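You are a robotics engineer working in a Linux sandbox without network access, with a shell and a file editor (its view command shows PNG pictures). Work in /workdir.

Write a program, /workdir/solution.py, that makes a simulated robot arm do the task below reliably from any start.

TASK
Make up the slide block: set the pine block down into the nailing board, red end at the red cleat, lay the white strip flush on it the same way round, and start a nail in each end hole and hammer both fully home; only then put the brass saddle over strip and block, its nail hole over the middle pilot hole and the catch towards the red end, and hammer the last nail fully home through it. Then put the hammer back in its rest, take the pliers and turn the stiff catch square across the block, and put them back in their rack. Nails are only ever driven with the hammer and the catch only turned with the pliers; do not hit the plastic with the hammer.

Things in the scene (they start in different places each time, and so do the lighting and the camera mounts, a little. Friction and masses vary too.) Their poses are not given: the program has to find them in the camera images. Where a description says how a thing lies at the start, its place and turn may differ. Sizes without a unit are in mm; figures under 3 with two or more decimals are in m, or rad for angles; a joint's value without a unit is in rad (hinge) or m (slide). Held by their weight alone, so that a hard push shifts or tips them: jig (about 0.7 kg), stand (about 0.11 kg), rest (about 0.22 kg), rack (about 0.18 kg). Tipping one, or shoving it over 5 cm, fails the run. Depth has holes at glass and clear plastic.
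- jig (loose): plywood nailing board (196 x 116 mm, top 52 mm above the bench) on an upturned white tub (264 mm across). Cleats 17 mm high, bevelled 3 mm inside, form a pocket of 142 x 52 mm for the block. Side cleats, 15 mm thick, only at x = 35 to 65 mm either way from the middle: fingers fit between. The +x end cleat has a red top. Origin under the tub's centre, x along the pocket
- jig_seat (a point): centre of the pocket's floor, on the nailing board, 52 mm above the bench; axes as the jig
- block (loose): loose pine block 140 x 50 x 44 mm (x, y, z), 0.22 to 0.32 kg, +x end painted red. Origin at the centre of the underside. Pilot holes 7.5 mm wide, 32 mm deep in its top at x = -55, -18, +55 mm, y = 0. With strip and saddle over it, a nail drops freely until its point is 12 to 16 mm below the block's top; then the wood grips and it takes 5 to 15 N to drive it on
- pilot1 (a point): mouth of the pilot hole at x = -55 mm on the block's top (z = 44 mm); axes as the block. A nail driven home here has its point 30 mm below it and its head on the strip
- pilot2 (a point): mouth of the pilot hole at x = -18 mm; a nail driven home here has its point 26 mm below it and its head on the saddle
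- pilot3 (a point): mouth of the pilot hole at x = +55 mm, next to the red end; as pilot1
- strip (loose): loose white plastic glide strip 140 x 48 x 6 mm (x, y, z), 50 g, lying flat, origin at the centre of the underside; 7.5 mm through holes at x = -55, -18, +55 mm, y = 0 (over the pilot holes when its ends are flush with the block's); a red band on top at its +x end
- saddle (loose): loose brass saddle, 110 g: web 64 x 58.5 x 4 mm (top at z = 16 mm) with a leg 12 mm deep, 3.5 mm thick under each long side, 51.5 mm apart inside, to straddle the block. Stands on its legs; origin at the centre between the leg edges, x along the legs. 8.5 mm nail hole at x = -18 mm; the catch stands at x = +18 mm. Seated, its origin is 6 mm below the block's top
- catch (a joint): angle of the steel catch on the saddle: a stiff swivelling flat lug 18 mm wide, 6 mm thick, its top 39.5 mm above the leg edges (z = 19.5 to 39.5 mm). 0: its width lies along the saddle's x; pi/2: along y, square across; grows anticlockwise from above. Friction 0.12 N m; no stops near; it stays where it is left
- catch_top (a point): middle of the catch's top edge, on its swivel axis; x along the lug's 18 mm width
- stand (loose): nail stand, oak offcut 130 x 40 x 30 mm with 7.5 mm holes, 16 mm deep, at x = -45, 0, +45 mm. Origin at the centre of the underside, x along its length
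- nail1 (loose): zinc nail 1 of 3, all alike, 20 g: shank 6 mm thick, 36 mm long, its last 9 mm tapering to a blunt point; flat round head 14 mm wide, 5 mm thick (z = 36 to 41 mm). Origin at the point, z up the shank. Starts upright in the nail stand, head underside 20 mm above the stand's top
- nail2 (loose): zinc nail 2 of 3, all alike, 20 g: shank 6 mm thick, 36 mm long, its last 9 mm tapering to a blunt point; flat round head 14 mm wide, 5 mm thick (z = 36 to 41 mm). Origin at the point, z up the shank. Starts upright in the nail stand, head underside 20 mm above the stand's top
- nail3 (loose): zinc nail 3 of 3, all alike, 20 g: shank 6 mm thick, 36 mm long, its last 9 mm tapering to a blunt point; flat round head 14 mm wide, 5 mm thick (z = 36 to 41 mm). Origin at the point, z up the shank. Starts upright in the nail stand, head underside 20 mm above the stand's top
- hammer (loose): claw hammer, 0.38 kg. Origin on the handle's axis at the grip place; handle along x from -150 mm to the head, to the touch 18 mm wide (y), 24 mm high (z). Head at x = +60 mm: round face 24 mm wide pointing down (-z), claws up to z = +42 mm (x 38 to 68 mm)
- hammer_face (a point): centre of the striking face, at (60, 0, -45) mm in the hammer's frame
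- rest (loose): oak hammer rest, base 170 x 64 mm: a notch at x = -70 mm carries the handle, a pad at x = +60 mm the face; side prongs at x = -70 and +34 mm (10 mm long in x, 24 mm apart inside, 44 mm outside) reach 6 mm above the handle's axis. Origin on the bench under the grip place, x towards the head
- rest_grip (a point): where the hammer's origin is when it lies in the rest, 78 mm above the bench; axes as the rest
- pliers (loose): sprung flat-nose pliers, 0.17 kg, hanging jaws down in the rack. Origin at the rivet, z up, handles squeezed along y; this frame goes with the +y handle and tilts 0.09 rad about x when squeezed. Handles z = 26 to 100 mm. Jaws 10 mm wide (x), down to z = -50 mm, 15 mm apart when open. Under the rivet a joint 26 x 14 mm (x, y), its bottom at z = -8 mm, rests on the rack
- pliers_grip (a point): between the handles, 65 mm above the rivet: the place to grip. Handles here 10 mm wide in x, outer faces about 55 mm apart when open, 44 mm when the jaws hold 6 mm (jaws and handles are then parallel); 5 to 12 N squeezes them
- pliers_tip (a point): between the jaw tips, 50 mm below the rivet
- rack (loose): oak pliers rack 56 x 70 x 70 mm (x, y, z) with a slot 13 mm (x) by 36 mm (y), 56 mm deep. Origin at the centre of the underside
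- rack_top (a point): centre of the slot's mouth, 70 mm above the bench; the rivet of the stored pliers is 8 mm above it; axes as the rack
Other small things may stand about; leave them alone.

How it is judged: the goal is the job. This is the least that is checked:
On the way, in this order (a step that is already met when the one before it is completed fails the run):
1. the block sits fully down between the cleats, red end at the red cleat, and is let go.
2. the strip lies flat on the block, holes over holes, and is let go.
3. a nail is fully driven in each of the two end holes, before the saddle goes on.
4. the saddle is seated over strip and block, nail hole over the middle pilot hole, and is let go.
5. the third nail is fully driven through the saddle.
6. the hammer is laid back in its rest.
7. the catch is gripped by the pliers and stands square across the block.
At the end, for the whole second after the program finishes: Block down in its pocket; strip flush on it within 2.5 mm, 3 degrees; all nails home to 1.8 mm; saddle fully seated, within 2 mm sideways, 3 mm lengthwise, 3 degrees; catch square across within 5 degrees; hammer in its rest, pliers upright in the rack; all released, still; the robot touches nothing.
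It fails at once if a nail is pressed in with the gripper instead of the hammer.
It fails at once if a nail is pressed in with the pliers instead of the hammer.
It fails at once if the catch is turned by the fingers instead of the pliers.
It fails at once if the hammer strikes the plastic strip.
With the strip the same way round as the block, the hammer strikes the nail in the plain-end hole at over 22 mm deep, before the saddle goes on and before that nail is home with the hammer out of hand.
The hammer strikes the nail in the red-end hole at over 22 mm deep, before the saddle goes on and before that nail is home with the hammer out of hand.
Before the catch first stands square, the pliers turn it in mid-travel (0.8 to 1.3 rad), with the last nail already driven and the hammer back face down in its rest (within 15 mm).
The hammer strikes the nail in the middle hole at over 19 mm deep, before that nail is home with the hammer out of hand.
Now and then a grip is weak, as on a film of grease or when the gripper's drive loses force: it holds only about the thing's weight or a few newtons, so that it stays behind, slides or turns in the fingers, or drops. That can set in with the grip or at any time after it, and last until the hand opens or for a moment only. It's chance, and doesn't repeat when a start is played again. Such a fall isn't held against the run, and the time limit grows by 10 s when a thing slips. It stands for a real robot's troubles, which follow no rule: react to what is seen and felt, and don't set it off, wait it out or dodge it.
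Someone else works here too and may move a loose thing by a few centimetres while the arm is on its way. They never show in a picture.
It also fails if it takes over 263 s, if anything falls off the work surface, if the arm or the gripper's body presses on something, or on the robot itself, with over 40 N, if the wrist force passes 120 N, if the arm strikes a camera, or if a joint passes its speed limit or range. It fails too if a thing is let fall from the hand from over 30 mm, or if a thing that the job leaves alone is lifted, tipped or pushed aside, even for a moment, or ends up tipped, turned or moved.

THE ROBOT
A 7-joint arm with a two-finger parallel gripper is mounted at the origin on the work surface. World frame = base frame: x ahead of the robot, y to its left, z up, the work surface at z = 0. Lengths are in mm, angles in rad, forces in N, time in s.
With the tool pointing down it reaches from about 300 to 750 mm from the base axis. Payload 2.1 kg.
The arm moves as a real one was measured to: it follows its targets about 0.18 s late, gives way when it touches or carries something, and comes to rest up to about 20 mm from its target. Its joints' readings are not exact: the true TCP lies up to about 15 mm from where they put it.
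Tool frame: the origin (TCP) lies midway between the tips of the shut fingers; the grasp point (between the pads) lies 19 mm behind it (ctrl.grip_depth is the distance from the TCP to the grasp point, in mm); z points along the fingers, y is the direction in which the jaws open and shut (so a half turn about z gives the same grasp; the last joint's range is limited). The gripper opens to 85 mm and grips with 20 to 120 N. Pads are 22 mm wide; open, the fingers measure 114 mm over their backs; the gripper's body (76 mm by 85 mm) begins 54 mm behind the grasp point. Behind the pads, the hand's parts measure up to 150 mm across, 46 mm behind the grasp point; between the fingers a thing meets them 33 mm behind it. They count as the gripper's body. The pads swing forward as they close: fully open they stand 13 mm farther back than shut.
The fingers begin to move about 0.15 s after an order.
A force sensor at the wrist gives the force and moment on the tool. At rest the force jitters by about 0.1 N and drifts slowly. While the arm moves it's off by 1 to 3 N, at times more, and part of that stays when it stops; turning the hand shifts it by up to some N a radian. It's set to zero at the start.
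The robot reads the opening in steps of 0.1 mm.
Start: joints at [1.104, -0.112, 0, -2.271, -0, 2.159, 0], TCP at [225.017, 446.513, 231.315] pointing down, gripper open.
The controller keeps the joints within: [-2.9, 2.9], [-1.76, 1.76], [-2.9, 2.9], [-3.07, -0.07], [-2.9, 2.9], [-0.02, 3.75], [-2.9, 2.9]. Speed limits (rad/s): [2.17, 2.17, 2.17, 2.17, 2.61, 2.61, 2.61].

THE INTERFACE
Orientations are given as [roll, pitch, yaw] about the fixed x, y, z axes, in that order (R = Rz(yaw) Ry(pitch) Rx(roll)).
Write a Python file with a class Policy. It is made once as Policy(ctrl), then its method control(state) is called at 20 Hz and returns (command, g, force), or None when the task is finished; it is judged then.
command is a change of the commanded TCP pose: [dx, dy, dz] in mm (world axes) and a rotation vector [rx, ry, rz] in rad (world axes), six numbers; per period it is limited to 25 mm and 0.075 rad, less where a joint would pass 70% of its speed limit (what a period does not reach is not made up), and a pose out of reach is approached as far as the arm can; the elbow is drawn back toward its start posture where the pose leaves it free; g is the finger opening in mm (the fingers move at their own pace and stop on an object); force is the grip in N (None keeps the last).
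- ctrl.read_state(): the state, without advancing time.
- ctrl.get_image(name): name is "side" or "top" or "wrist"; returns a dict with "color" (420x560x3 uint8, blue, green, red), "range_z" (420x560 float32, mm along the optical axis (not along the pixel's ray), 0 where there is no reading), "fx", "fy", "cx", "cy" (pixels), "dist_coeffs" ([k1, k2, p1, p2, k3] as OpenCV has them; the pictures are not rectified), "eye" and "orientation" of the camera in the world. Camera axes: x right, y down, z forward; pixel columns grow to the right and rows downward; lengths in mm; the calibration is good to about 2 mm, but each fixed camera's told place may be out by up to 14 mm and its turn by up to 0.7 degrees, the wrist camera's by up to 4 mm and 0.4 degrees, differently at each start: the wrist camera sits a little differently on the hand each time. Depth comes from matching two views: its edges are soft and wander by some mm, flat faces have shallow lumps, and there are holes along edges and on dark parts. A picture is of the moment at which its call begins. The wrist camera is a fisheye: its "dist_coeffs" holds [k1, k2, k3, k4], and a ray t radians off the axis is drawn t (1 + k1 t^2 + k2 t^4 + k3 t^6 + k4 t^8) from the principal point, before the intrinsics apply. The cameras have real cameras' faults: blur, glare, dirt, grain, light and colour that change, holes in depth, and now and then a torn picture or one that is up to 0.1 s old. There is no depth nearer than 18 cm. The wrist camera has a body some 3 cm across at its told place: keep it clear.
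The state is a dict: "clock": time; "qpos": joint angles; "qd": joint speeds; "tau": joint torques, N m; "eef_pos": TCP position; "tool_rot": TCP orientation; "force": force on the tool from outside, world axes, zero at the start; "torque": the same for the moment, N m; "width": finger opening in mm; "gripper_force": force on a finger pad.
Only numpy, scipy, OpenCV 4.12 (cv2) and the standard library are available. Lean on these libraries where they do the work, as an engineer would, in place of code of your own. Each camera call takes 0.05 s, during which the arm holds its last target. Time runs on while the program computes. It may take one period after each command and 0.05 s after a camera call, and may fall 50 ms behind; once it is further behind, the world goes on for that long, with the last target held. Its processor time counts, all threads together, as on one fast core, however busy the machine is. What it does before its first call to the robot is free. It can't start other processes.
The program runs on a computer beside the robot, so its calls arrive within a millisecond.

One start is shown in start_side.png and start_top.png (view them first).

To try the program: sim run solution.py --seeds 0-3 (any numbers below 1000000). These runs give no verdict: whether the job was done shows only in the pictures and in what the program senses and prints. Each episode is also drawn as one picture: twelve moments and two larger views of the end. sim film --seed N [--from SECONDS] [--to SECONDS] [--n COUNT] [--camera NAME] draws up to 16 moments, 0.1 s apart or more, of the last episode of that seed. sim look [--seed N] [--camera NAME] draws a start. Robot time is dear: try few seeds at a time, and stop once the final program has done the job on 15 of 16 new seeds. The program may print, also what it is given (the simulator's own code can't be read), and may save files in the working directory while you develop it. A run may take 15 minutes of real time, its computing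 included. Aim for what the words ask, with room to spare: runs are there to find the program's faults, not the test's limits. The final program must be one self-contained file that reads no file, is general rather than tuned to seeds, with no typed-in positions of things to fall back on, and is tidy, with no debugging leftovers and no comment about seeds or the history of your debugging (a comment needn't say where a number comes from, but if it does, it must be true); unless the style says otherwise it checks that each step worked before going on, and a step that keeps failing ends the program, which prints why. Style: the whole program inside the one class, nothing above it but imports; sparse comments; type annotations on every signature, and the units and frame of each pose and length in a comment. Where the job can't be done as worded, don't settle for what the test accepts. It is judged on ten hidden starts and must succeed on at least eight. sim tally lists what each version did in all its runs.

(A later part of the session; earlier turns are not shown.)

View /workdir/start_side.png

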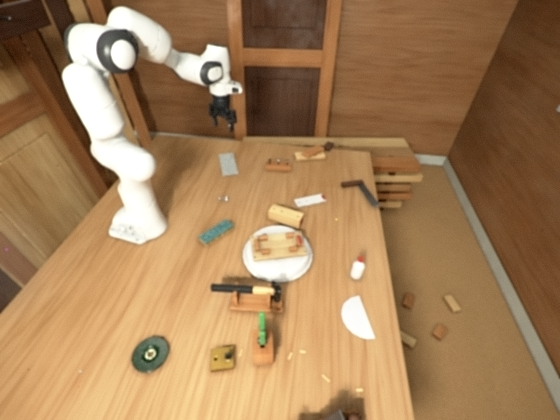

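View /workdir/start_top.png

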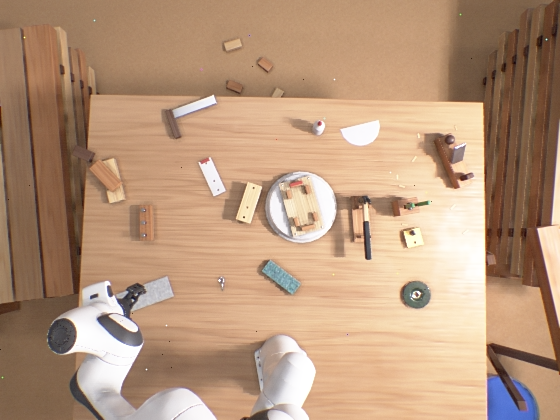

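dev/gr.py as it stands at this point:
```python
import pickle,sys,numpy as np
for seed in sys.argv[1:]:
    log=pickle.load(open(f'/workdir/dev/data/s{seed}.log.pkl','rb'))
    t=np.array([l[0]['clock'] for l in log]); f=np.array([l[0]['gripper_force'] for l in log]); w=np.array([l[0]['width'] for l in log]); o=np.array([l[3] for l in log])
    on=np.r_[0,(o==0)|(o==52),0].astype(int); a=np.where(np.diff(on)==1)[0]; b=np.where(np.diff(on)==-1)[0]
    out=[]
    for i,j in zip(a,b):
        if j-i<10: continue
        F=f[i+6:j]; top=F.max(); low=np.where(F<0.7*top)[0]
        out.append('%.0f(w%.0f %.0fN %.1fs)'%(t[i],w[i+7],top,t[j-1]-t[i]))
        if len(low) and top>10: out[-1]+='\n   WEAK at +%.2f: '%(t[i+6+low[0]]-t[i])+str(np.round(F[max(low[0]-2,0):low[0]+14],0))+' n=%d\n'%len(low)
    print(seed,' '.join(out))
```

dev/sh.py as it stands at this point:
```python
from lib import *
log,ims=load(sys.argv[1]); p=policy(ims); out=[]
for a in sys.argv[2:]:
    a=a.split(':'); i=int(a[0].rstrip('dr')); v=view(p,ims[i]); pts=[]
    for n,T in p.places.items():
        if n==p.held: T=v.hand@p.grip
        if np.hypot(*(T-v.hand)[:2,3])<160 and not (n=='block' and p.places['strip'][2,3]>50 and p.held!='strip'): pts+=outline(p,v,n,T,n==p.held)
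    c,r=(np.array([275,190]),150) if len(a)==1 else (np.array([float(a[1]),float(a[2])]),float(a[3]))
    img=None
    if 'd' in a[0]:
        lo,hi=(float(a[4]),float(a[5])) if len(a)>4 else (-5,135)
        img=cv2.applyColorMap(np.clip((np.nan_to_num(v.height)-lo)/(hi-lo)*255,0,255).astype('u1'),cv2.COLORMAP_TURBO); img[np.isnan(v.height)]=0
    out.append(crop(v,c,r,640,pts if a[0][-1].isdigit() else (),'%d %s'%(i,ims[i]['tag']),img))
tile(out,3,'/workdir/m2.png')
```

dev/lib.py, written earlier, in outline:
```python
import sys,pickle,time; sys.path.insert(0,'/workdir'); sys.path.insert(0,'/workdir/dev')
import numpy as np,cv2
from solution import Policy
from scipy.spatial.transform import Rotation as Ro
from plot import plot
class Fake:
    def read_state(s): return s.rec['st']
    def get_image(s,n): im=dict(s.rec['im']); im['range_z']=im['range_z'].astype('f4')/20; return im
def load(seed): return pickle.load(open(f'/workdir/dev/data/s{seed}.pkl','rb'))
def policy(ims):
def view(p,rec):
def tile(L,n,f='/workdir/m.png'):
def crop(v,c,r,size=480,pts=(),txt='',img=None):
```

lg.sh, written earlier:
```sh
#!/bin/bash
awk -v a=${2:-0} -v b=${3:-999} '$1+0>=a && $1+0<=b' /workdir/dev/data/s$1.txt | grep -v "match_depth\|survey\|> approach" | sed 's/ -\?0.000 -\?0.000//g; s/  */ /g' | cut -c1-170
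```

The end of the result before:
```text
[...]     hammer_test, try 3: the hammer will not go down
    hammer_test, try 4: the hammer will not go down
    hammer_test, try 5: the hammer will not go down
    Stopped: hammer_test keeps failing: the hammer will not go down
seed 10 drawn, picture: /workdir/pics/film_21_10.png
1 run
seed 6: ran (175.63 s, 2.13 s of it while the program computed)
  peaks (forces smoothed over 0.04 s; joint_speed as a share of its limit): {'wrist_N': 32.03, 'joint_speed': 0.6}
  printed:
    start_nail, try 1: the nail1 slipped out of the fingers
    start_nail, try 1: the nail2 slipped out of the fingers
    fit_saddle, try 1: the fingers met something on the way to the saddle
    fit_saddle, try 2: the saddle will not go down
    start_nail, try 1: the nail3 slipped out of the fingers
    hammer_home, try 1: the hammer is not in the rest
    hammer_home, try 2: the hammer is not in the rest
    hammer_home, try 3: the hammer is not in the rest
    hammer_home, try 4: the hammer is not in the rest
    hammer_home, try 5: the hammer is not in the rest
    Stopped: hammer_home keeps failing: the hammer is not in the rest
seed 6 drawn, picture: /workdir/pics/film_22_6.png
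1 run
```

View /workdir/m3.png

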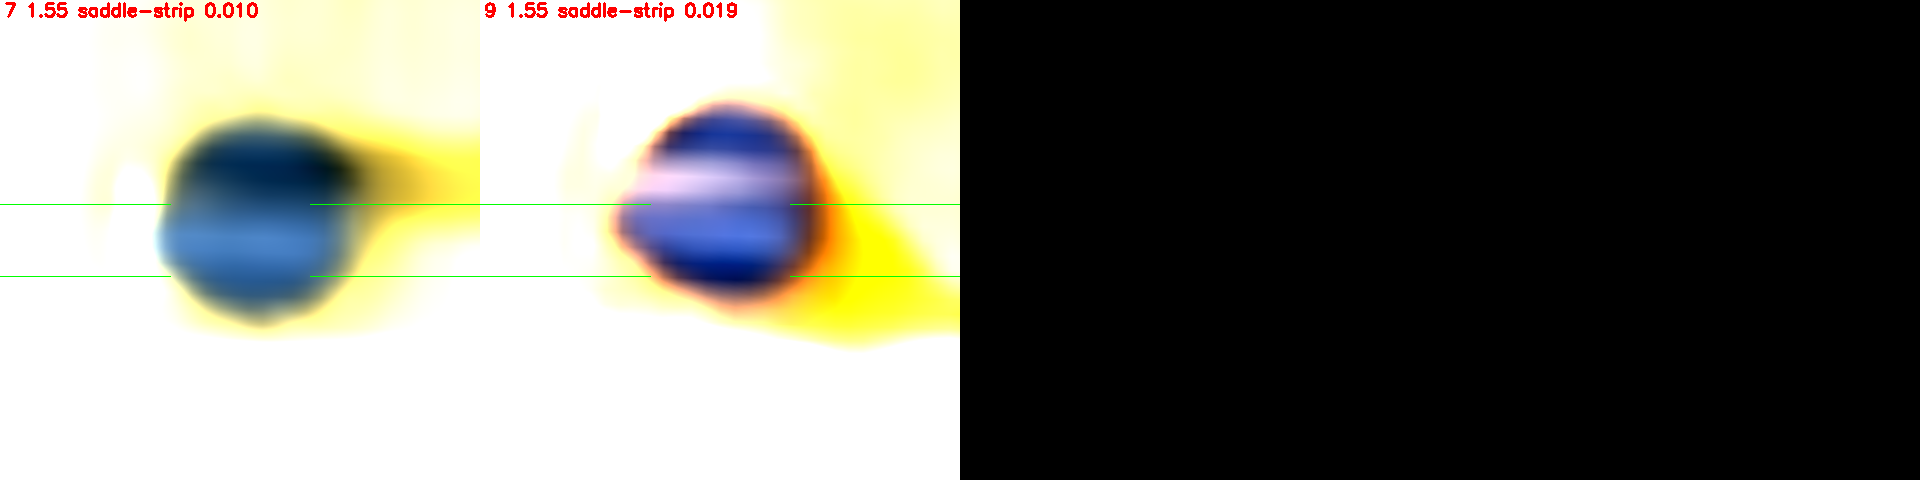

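```bash
cd /workdir && F='match_edges\|settle ()\|find (\|> in_holder\|> take_tool\|!! \(app\|carry\|fetch\)'; bash dev/lg.sh 6 43 172 | grep -v "$F" | grep -v "blow\|release\|> pick" | sed 's/ err \[[^]]*\] \[[^]]*\]//' | cut -c1-130; python3 dev/gr.py 6
```

```bash
cd /workdir && F='match_edges\|settle\|find (\|> in_holder\|> take_tool\|!! \(app\|carry\|fetch\)'; bash dev/lg.sh 10 10 60 | grep -v "$F" | grep -v "blow\|release\|> pick" | sed 's/ err \[[^]]*\] \[[^]]*\]//' | cut -c1-130; python3 dev/gr.py 10
```

View /workdir/pics/film_22_6.png

```text
 43.54 #21 look start_nail/nail_from_ground/overlook
 43.54 lying_nail (nail1) -> ([530.24 290.00 0.24 | 1.421] 0.823)
 46.02 #22 look start_nail/nail_from_ground
 46.02 lying_nail (nail1) -> ([531.24 290.00 0.25 | 1.481] 0.881)
 46.02 #23 look start_nail/nail_from_ground
 46.02 lying_nail (nail1) -> ([531.24 290.00 0.29 | 1.481] 0.887)
 46.02 #24 look start_nail/nail_from_ground
 46.02 lying_nail (nail1) -> ([531.24 290.00 0.23 | 1.481] 0.87)
 48.46 lower ([531.24 290.00 2.54 | 1.481] 110 8) -> False z 3.16 F [-0.31 0.61 0.23] w 29.0 0.0
 49.06 settle (1) -> None z 2.19 F [-0.41 0.51 0.15] w 21.0 0.0
 49.66 fingers (0) -> None z 2.13 F [-0.74 0.16 0.44] w 11.6 24.3
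 50.26 #25 look start_nail/nail_from_ground/pick
 50.26 grip nail1 [38.92 0.00 -0.16 | 0.000 -1.425 0.000] 0
 53.31 #26 look start_nail/approach
 53.31 #27 look start_nail/refine
 57.96 settle (0.6) -> None z 149.93 F [-0.2 -0.46 -0.62] w 11.6 24.4
 59.21 lower ([460.27 -109.48 128.53 | 0.000 1.425 1.828] 28 2.5) -> False z 129.12 F [-0.22 -0.42 -0.62] w 11.6 24.4
 59.46 > nail_stands (0)
 62.46 #28 look start_nail/nail_stands
 62.46 nail_at ([458.87 -104.17 102.00 | -0.072]) -> [-0.53 3.57 14.87]
 62.46 > start_nail (1)
 62.46 > nail_from_stand (nail2 [0.00 0.00 30.00 | 0.000])
 65.11 #29 look start_nail/nail_from_stand/approach
 65.11 nail_at ([583.19 332.90 30.00 | -0.335]) -> [-0.12 -1.92 24.49]
 66.36 lower ([582.83 330.48 44.29 | -0.335] 110 8) -> False z 45.98 F [ 0.15 -0.44 0.01] w 29.0 0.0
 66.41 settle (1) -> None z 45.80 F [ 0.31 -0.73 -0.1 ] w 29.0 0.0
 67.01 fingers (0) -> None z 44.61 F [ 0.51 -0.6 0.26] w 11.6 24.3
 67.61 #30 look start_nail/nail_from_stand/pick
 67.61 grip nail2 [-0.05 0.00 -30.61 | 0.000 0.001 0.000] 0
 69.46 !! start_nail the nail2 slipped out of the fingers
 69.46 > recover ()
 69.86 fingers (33.03) -> None z 154.90 F [ 0.08 2.57 -0.49] w 33.0 0.0
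 70.46 > start_nail (1)
 70.46 > nail_from_ground (nail2)
 70.46 > overlook ([578.23 37.13 125.97 | 0.007 0.002 -0.157])
 71.76 #31 look start_nail/nail_from_ground/overlook
 71.76 lying_nail (nail2) -> ([602.23 33.13 -0.02 | -1.885] 0.755)
 74.55 #32 look start_nail/nail_from_ground
 74.55 lying_nail (nail2) -> ([601.23 31.63 0.10 | -1.885] 0.803)
 74.55 #33 look start_nail/nail_from_ground
 74.55 lying_nail (nail2) -> ([601.73 32.13 0.23 | -1.925] 0.796)
 74.55 #34 look start_nail/nail_from_ground
 74.55 lying_nail (nail2) -> ([601.73 32.13 0.10 | -1.905] 0.801)
 76.98 lower ([601.73 32.13 2.38 | -1.905] 110 8) -> False z 3.07 F [-0.37 -0.66 0.02] w 29.0 0.0
 77.03 settle (1) -> None z 2.87 F [-0.36 -1.01 0.14] w 29.0 0.0
 77.63 fingers (0) -> None z 2.30 F [-0.54 -0.86 0.79] w 11.6 24.4
 78.23 #35 look start_nail/nail_from_ground/pick
 78.23 grip nail2 [38.64 0.00 -0.53 | 0.000 -1.424 0.000] 0
 81.33 #36 look start_nail/approach
 81.33 #37 look start_nail/refine
 86.28 settle (0.6) -> None z 148.91 F [-0.52 -0.39 -0.24] w 11.6 24.4
 87.48 lower ([569.86 -117.92 128.31 | 0.000 1.424 1.810] 28 2.5) -> False z 129.51 F [-0.13 -0.33 -0.44] w 11.6 24.4
 87.73 > nail_stands (1)
 90.93 #38 look start_nail/nail_stands
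 90.93 nail_at ([568.64 -112.94 102.00 | -0.090]) -> [-0.7 4. 14.43]
 90.93 > hammer_home ((0 1))
 92.63 #39 look hammer_home/take_tool/in_holder/approach
 92.63 height_at ([506.84 -326.57 90.00 | -0.055]) -> 91.52
 92.63 height_at ([546.78 -328.78 90.00 | -0.055]) -> 91.28
 92.63 height_at ([591.71 -331.27 90.00 | -0.055]) -> 89.49
 94.13 lower ([590.71 -331.22 61.21 | -0.055] 110 8) -> False z 61.88 F [-0.1 -0.14 0.26] w 44.0 0.0
 94.18 settle (1) -> None z 61.80 F [ 0.01 -0.19 0.53] w 44.0 0.0
 94.78 fingers (0) -> None z 61.84 F [ 0.2 -0.41 0.99] w 16.1 118.2
 95.43 #40 look hammer_home/take_tool/pick
 95.43 grip hammer [-14.21 0.28 16.09 | -0.000 -0.029 -0.000] 1.77
 98.18 #41 look hammer_home/approach
 98.18 grip hammer [-15.71 0.58 18.48 | -0.000 -0.017 -0.002] 3.45
 98.18 nail_at ([459.08 -103.09 102.00 | -0.090]) -> [-0.2 2.28 14.92]
 98.18 nail_at ([568.64 -112.94 102.00 | -0.090]) -> [-0.6 3.86 14.44]
 98.18 > drive (0 [-0.2 2.28 14.92])
 99.68 settle (1.2) -> None z 149.20 F [-0.11 -0.12 -3.79] w 16.1 117.5
100.08 lower ([414.62 -98.50 137.18 | 0.000 0.017 -0.088] 25 2) -> True z 145.21 F [-0.23 -0.17 -1.52] w 16.1 117.6
102.78 > drive (1 [-0.6 3.86 14.44])
104.43 settle (1.2) -> None z 149.45 F [ 0.45 -0.09 -3.75] w 16.1 118.3
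104.83 lower ([524.05 -107.54 136.71 | 0.000 0.017 -0.088] 25 2) -> True z 144.74 F [-0.49 -0.12 -1.43] w 16.1 118.4
108.68 #42 look hammer_home/approach
108.68 grip hammer [-15.83 0.52 18.31 | -0.000 -0.049 -0.001] 1.82
108.68 nail_at ([459.08 -103.09 102.00 | -0.090]) -> [ 0.66 -1.01 5. ]
108.68 nail_at ([568.64 -112.94 102.00 | -0.090]) -> [0.24 1.73 4.78]
108.68 > stow (hammer)
111.38 #43 look stow/approach
111.38 grip hammer [-15.29 0.68 17.99 | -0.000 -0.065 0.003] 1.47
112.93 settle (0.7) -> None z 82.87 F [ 0.28 0.11 -3.98] w 16.1 118.5
113.68 lower ([590.07 -332.44 56.05 | 0.000 0.065 -0.054] 40 3) -> True z 63.56 F [-5.63 1.76 7.23] w 16.1 120.4
113.68 feel_in ([576.03 -330.99 78.00 | -0.052] 40 3 (1 3)) -> None z 63.56 F [-5.63 1.76 7.23] w 16.1 120.4
115.63 #44 look stow/in_holder/approach
115.63 height_at ([506.49 -327.04 90.00 | -0.056]) -> 91.50
115.63 height_at ([546.43 -329.29 90.00 | -0.056]) -> 91.53
115.63 height_at ([591.35 -331.83 90.00 | -0.056]) -> 89.59
115.63 > fit_saddle ()
115.63 > carry (saddle [35.00 0.00 125.00 | 0.000])
115.63 > fetch (saddle)
117.58 #45 look fit_saddle/carry/fetch/approach
118.63 lower ([401.34 -275.49 -2.72 | 0.303] 110 8) -> True z 5.56 F [-2.47 1.72 9.63] w 74.0 5.5
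118.63 !! pick the fingers met something on the way to the saddle
118.63 !! fit_saddle the fingers met something on the way to the saddle
118.63 > recover ()
119.03 fingers (85) -> None z 4.93 F [-2.55 0.34 2.08] w 85.0 1.7
119.63 > fit_saddle ()
119.63 > carry (saddle [35.00 0.00 125.00 | 0.000])
119.63 > fetch (saddle)
119.63 > find_fallen (saddle)
119.63 > overlook ([401.34 -275.49 -0.00 | 0.303])
121.63 #46 look fit_saddle/carry/fetch/find_fallen/overlook
123.63 #47 look fit_saddle/carry/fetch
124.98 lower ([402.04 -275.44 -2.92 | -0.004 -0.018 0.308] 110 8) -> False z -1.46 F [-0.65 0.66 1.99] w 74.0 1.1
125.03 settle (1) -> None z -1.48 F [-0.48 0.49 2.17] w 74.0 1.1
125.63 fingers (0) -> None z -0.62 F [-2.36 0.54 6.99] w 57.0 64.1
126.23 #48 look fit_saddle/carry/fetch/pick
126.23 grip saddle [-1.24 -0.36 0.40 | -0.000 0.002 -0.000] 0.67
128.78 #49 look fit_saddle/carry/approach
128.78 grip saddle [-1.03 0.13 0.04 | 0.000 0.002 0.001] 0.695
128.78 #50 look fit_saddle/refine
130.63 settle (0.4) -> None z 105.58 F [ 0.21 -0.17 -1.11] w 56.6 70.5
131.58 lower ([514.88 -107.24 86.96 | 0.000 -0.002 -0.070] 18 3) -> True z 93.54 F [-1.91 0.2 3.7 ] w 56.6 71.0
134.83 !! feel_in the saddle will not go down
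134.83 !! fit_saddle the saddle will not go down
134.83 > recover ()
135.23 fingers (85) -> None z 93.45 F [ 0.11 -0.39 -0.25] w 85.0 0.0
135.83 > fit_saddle ()
135.83 > carry (saddle [35.00 0.00 125.00 | 0.000])
135.83 > fetch (saddle)
135.83 > find_fallen (saddle)
135.83 > overlook ([515.65 -107.10 93.45 | -0.056])
138.08 #51 look fit_saddle/carry/fetch/find_fallen/overlook
139.98 #52 look fit_saddle/carry/fetch
141.33 lower ([516.07 -107.30 87.26 | -0.000 -0.008 -0.057] 110 8) -> False z 88.36 F [-0.03 -0.42 0.27] w 74.0 0.0
141.38 settle (1) -> None z 88.19 F [ 0.15 -0.47 0.4 ] w 74.0 0.0
141.98 fingers (0) -> None z 87.90 F [-0.64 -0.19 1.3 ] w 57.0 64.3
142.58 #53 look fit_saddle/carry/fetch/pick
142.58 grip saddle [0.24 -0.13 2.13 | -0.000 0.001 -0.011] 1.11
143.78 #54 look fit_saddle/carry/approach
143.78 grip saddle [-0.23 -0.25 1.64 | -0.000 -0.001 -0.018] 1.07
143.78 #55 look fit_saddle/refine
145.13 settle (0.4) -> None z 104.72 F [-0.08 -0.07 -1.18] w 57.0 64.0
146.03 lower ([514.06 -106.86 85.36 | 0.000 0.001 -0.048] 18 3) -> True z 93.19 F [-1.52 0.1 2.61] w 57.0 64.5
146.23 feel_in ([513.82 -107.10 90.00 | -0.066] 18 3 (0.7 2)) -> None z 88.81 F [ 0.52 -1.3 -0.51] w 57.0 64.1
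146.48 > inspect (saddle)
147.73 #56 look fit_saddle/inspect
147.73 height_at ([487.20 -121.17 106.00 | -0.046]) -> 106.04
147.73 height_at ([488.57 -91.20 106.00 | -0.046]) -> 105.79
147.73 height_at ([513.17 -122.35 106.00 | -0.046]) -> 106.25
147.73 height_at ([514.54 -92.38 106.00 | -0.046]) -> 106.12
147.73 #57 look fit_saddle/inspect/refine
147.73 > start_nail (2)
147.73 > nail_from_stand (nail3 [45.00 0.00 30.00 | 0.000])
150.43 #58 look start_nail/nail_from_stand/approach
150.43 nail_at ([625.50 318.09 30.00 | -0.337]) -> [-0.93 0.19 24.96]
151.68 lower ([625.08 317.80 44.29 | -0.337] 110 8) -> False z 45.00 F [ 0.27 -0.46 -0.05] w 29.0 0.0
151.73 settle (1) -> None z 44.88 F [ 0.27 -0.32 -0.4 ] w 29.0 0.0
152.33 fingers (0) -> None z 44.49 F [ 0.09 -0.22 0.18] w 11.7 24.3
152.98 #59 look start_nail/nail_from_stand/pick
152.98 grip nail3 [0.05 0.00 -30.49 | 0.000 0.001 0.000] 0
153.43 !! start_nail the nail3 slipped out of the fingers
153.43 > recover ()
153.83 fingers (17.55) -> None z 98.11 F [-0.24 -0.26 -1.22] w 17.5 0.0
154.43 > start_nail (2)
154.43 > nail_from_stand (nail3 [45.00 0.00 30.00 | 0.000])
155.48 #60 look start_nail/nail_from_stand/approach
155.48 nail_at ([625.80 317.99 30.00 | -0.335]) -> [-0.18 -0.65 24.72]
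156.73 lower ([626.08 316.66 44.29 | -0.335] 110 8) -> False z 45.48 F [ 0.13 -0.75 0.26] w 29.0 0.0
156.78 settle (1) -> None z 45.27 F [-0.02 -0.49 0.18] w 29.0 0.0
157.38 fingers (0) -> None z 44.38 F [-0.04 -0.69 0.33] w 11.7 24.3
157.98 #61 look start_nail/nail_from_stand/pick
157.98 grip nail3 [-0.06 0.00 -30.38 | 0.000] 0
161.08 #62 look start_nail/approach
161.08 #63 look start_nail/refine
161.88 settle (0.6) -> None z 145.79 F [ 0.37 -0.45 -0.02] w 11.7 24.3
163.23 lower ([496.18 -106.49 120.38 | -0.048] 28 2.5) -> False z 120.43 F [ 0.18 -0.09 -0.35] w 11.7 24.3
163.48 > nail_stands (2)
164.63 #64 look start_nail/nail_stands
164.63 nail_at ([496.12 -106.49 106.00 | -0.048]) -> [-0.5 2.44 10.78]
164.63 > hammer_home ((2))
166.38 #65 look hammer_home/take_tool/in_holder/approach
167.18 #66 look hammer_home/take_tool/in_holder/approach
167.18 height_at ([512.39 -334.86 90.00 | 0.052]) -> 96.57
167.18 height_at ([552.34 -332.80 90.00 | 0.052]) -> 96.84
167.18 height_at ([597.28 -330.48 90.00 | 0.052]) -> 57.53
167.18 !! take_tool the hammer is not in the rest
167.18 !! hammer_home the hammer is not in the rest
167.18 > recover ()
167.63 fingers (59.99) -> None z 149.88 F [ 0.22 -0.07 -0.31] w 60.0 0.0
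168.23 > hammer_home ((2))
168.88 #67 look hammer_home/take_tool/in_holder/approach
168.88 height_at ([507.30 -335.28 90.00 | 0.052]) -> nan
168.88 height_at ([547.25 -333.21 90.00 | 0.052]) -> 96.82
168.88 height_at ([592.19 -330.90 90.00 | 0.052]) -> 40.12
168.88 !! take_tool the hammer is not in the rest
168.88 !! hammer_home the hammer is not in the rest
168.88 > recover ()
169.33 fingers (59.99) -> None z 150.24 F [ 0.11 -0.24 0.21] w 60.0 0.0
169.93 > hammer_home ((2))
170.58 #68 look hammer_home/take_tool/in_holder/approach
170.58 height_at ([511.28 -337.38 90.00 | 0.049]) -> nan
170.58 height_at ([551.23 -335.41 90.00 | 0.049]) -> 100.38
170.58 height_at ([596.18 -333.19 90.00 | 0.049]) -> 55.31
170.58 !! take_tool the hammer is not in the rest
170.58 !! hammer_home the hammer is not in the rest
170.58 > recover ()
171.03 fingers (59.99) -> None z 150.07 F [ 0.41 -0.1 -0.06] w 60.0 0.0
171.63 > hammer_home ((2))
6 14(w49 83N 5.0s) 25(w46 42N 6.8s) 37(w12 24N 1.9s)
   WEAK at +1.90: [24. 24.  0.  0.] n=2
 49(w12 24N 9.8s) 67(w12 24N 2.8s)
   WEAK at +2.70: [24. 24.  0.  0.] n=2
 77(w12 24N 10.2s) 94(w16 127N 19.2s) 125(w57 72N 9.2s)
   WEAK at +0.75: [65. 64. 32. 10. 71. 71. 71. 71. 71. 71. 71. 71. 71. 71. 71. 71.] n=2
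 142(w57 65N 4.6s) 152(w12 24N 1.4s)
   WEAK at +1.25: [24. 24.  5.  1.  1.  0.] n=4
 157(w12 24N 6.2s)
```

```text
 12.38 #5 look hammer_test/take_tool/in_holder/approach
 12.38 height_at ([315.11 -197.09 90.00 | -0.062]) -> 90.59
 12.38 height_at ([355.04 -199.57 90.00 | -0.062]) -> 90.55
 12.38 height_at ([399.95 -202.36 90.00 | -0.062]) -> 88.84
 13.88 lower ([398.95 -202.29 61.21 | -0.062] 110 8) -> False z 61.81 F [0.13 0.15 0.33] w 44.0 0.0
 14.53 fingers (0) -> None z 61.67 F [-0.58 0.54 2. ] w 16.1 118.1
 15.18 #6 look hammer_test/take_tool/pick
 15.18 grip hammer [-14.98 0.81 16.73 | -0.000 -0.006 0.002] 1.74
 16.33 > recover ()
 16.93 #7 look recover
 16.93 grip hammer [-15.03 1.11 16.62 | -0.000 -0.005 0.005] 0.471
 16.93 > stow (hammer)
 19.43 #8 look recover/stow/approach
 19.43 grip hammer [-14.97 0.90 17.27 | -0.000 -0.011 0.003] 0.993
 21.73 lower ([398.72 -204.25 57.57 | -0.000 0.011 -0.062] 40 3) -> True z 62.04 F [-2.87 3.02 5.64] w 16.1 119.8
 21.73 feel_in ([384.02 -202.43 78.00 | -0.059] 40 3 (1 3)) -> None z 62.04 F [-2.87 3.02 5.64] w 16.1 119.8
 23.63 #9 look recover/stow/in_holder/approach
 23.63 height_at ([314.06 -198.29 90.00 | -0.063]) -> 90.48
 23.63 height_at ([353.99 -200.80 90.00 | -0.063]) -> 90.58
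 23.63 height_at ([398.90 -203.63 90.00 | -0.063]) -> 88.75
 24.08 #10 look hammer_test/take_tool/in_holder/approach
 24.08 height_at ([314.16 -198.29 90.00 | -0.063]) -> 90.60
 24.08 height_at ([354.08 -200.80 90.00 | -0.063]) -> 90.66
 24.08 height_at ([398.99 -203.64 90.00 | -0.063]) -> 88.88
 25.58 lower ([397.99 -203.57 61.21 | -0.063] 110 8) -> False z 62.69 F [0.11 0.09 0.07] w 44.0 0.0
 26.23 fingers (0) -> None z 61.57 F [-0.86 -0.23 1.36] w 16.1 117.7
 26.88 #11 look hammer_test/take_tool/pick
 26.88 grip hammer [-15.09 0.84 16.70 | -0.000 -0.005 0.000] 1.67
 28.03 > recover ()
 28.63 #12 look recover
 28.63 grip hammer [-5.51 0.83 22.23 | -0.001 1.059 -0.001] 64.22
 28.63 > stow (hammer)
 31.56 #13 look recover/stow/approach
 31.56 #14 look recover/stow/approach
 31.56 > search (rest)
 31.56 > overlook ([383.66 -202.09 0.00 | -0.060])
 34.26 #15 look recover/stow/approach/search/overlook
 37.06 #16 look recover/stow/approach
 37.06 #17 look recover/stow/approach
 37.06 > search (rest)
 37.06 > overlook ([383.97 -202.32 0.00 | -0.057])
 39.81 #18 look recover/stow/approach/search/overlook
 42.61 #19 look recover/stow/approach
 42.61 grip hammer [-7.99 0.49 9.07 | -0.003 1.136 -0.003] 17.29
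 45.77 lower ([394.76 -204.09 78.43 | -0.000 -1.136 -0.069] 40 3) -> True z 107.34 F [-1.46 1.1 0.53] w 16.0 117.9
 48.77 !! feel_in the hammer will not go down
 48.77 !! stow the hammer will not go down
 48.77 !! recover the hammer will not go down
 48.77 > recover ()
 49.37 #20 look recover
 49.37 grip hammer [-8.33 0.21 8.91 | -0.009 1.140 -0.010] 0.721
 49.37 > stow (hammer)
 50.97 #21 look recover/stow/approach
 50.97 #22 look recover/stow/approach
 50.97 > search (rest)
 50.97 > overlook ([383.24 -202.80 0.00 | -0.070])
 53.82 #23 look recover/stow/approach/search/overlook
 56.72 #24 look recover/stow/approach
 56.72 grip hammer [-8.98 0.16 3.19 | -0.008 1.163 -0.009] 6.91
 59.72 lower ([392.02 -203.68 81.98 | 0.000 -1.163 -0.046] 40 3) -> True z 102.80 F [-4.44 2.86 11.61] w 16.0 118.8
10 14(w16 118N 7.5s)
   WEAK at +2.05: [117. 117.  17.  15.  15.  15.  15.  15. 118. 118. 118. 118. 118. 118.
 118. 118.] n=6
 26(w16 120N 46.3s)
   WEAK at +2.05: [117. 117.   8.   5.   4.   4.   4.   4. 117. 117. 117. 117. 117. 117.
 117. 117.] n=6
```

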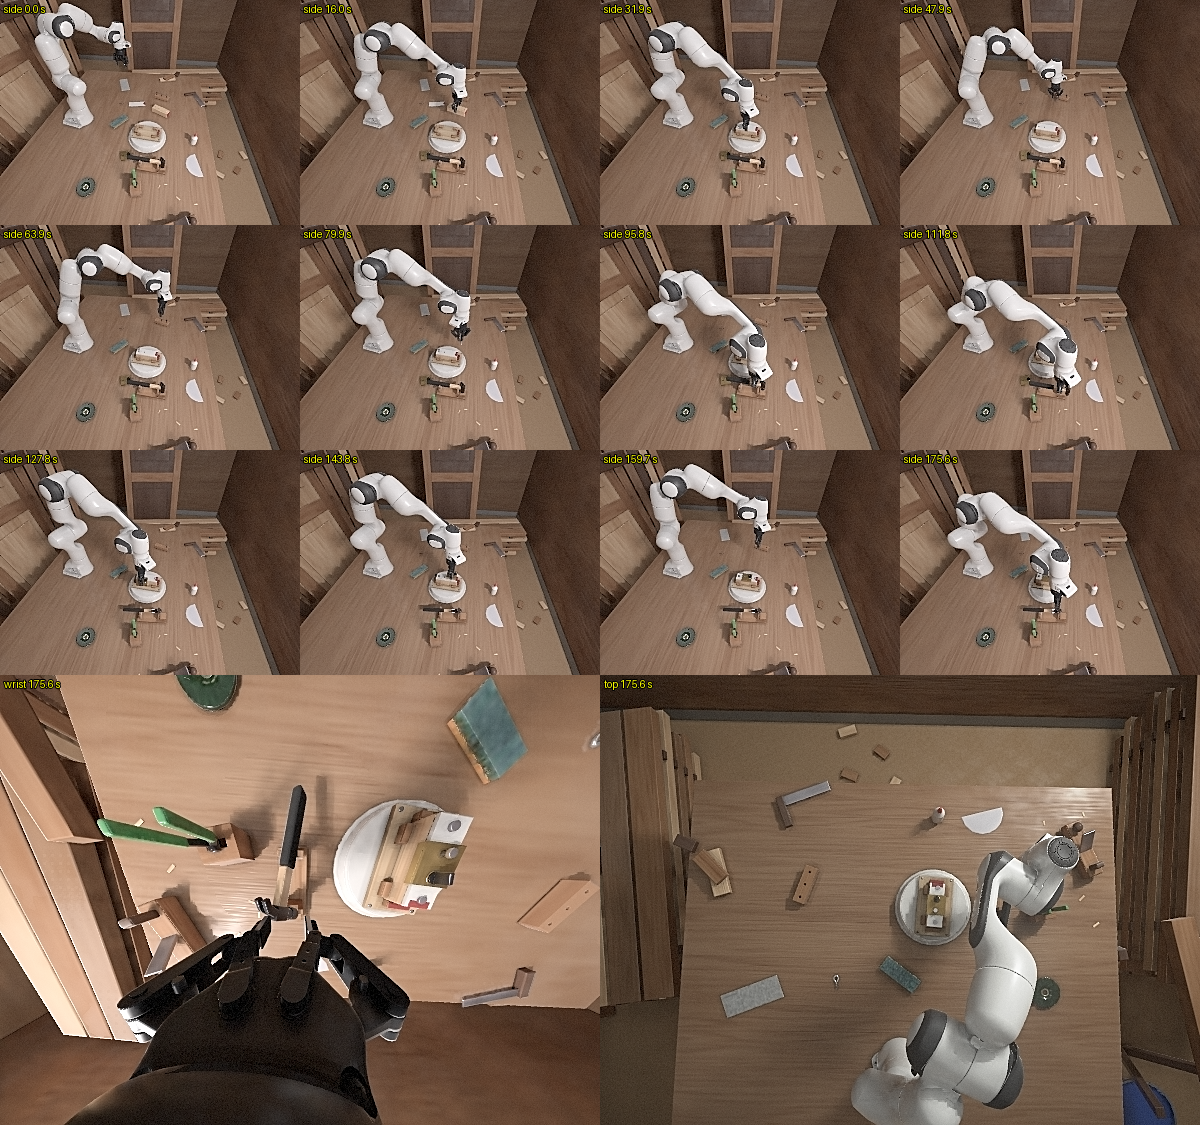

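```bash
cd /workdir && sim film --seed 10 --from 27.5 --to 47 --n 8 --camera side; python3 dev/sh.py 10 11:275:170:170 12r:275:170:170 12d:275:170:170:20:200 15:275:170:170 19:275:170:170 13:275:170:170; for s in $(seq 12 41); do sim look --seed $s --camera top | tail -1; done > dev/looks.txt; head -3 dev/looks.txt
```

View /workdir/m2.png

```text
picture: /workdir/pics/part_2_10.png
picture: /workdir/pics/look_17.png
picture: /workdir/pics/look_18.png
picture: /workdir/pics/look_19.png
```

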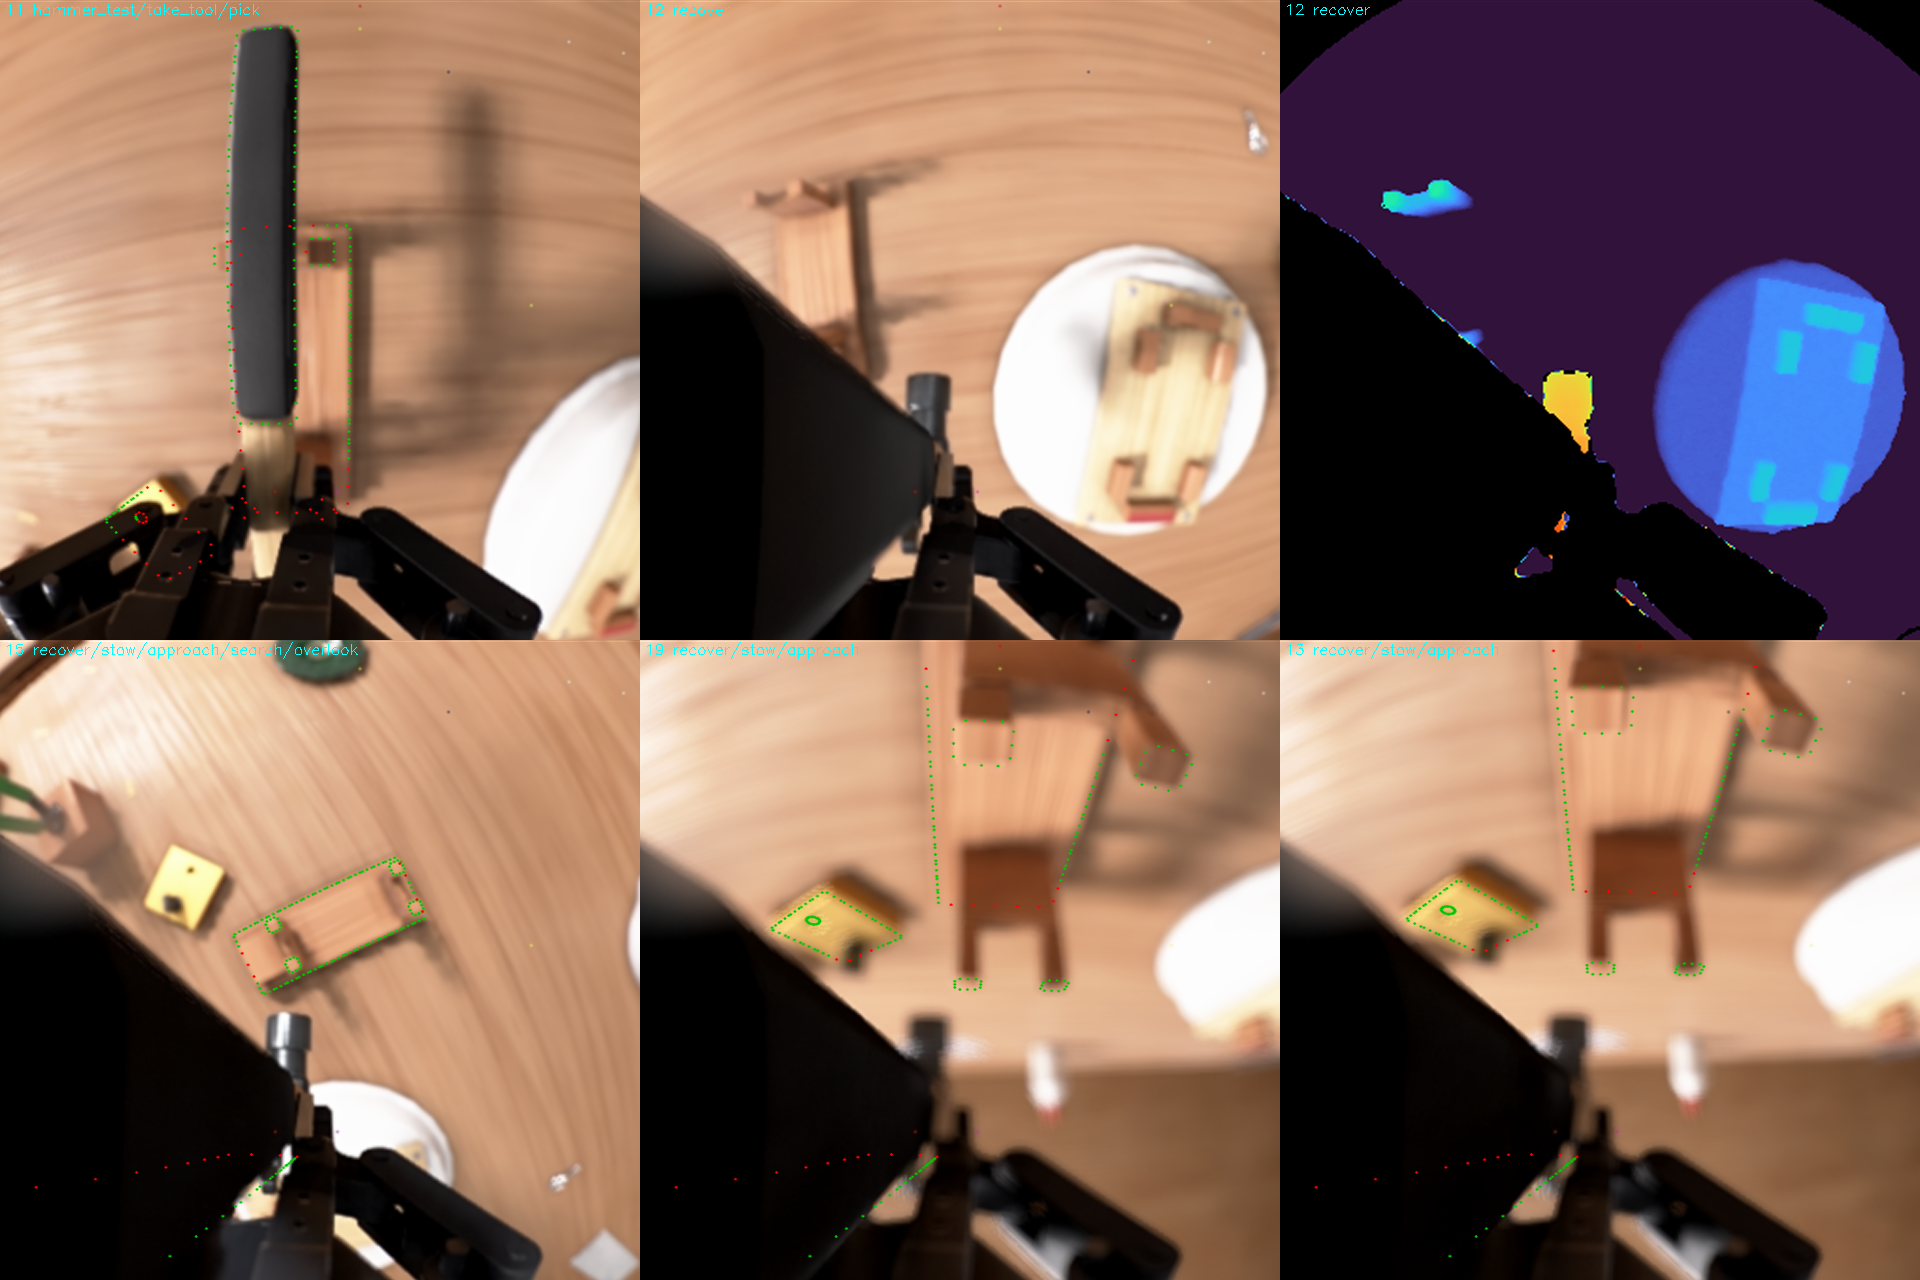

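```bash
cd /workdir && bash dev/lg.sh 10 44 47 | grep "settle\|lower"; python3 - <<'E'
import cv2,numpy as np,sys
sys.path.insert(0,'dev'); from lib import *
L=[]
for k,l in enumerate(open('dev/looks.txt')):
    im=cv2.imread(l.split()[-1]); s=im.shape[1]/560
    im=cv2.resize(im[int(90*s):int(340*s),int(250*s):int(500*s)],(320,320)); im=(255*(im/255.)**(np.log(.5)/np.log(im.mean()/255))).astype('u1'); cv2.putText(im,str(12+k),(4,18),0,.7,(0,255,0),2); L.append(im)
tile(L,6)
log,ims=load(10)
for l in log:
    if abs(l[0]['clock']-45.7)<.03: print(l[0]['qpos'])
E
```

View /workdir/m.png

View /workdir/pics/part_2_10.png

```text
 45.27 settle (0.7) -> None z 116.49 err [-3.92 1.7 11.06] [-4.1 50.69 15.66] F [ 0.35 0. -3.63] w 16.0 117.6
 45.77 lower ([394.76 -204.09 78.43 | -0.000 -1.136 -0.069] 40 3) -> True z 107.34 err [-3.6 1.08 0. ] [-1.9 52.34 16.29] F [-1.46 1.1 0.53] w 16.0 117.9
[-0.85 -0.09  0.11 -2.91  2.3   2.3  -2.86]
```

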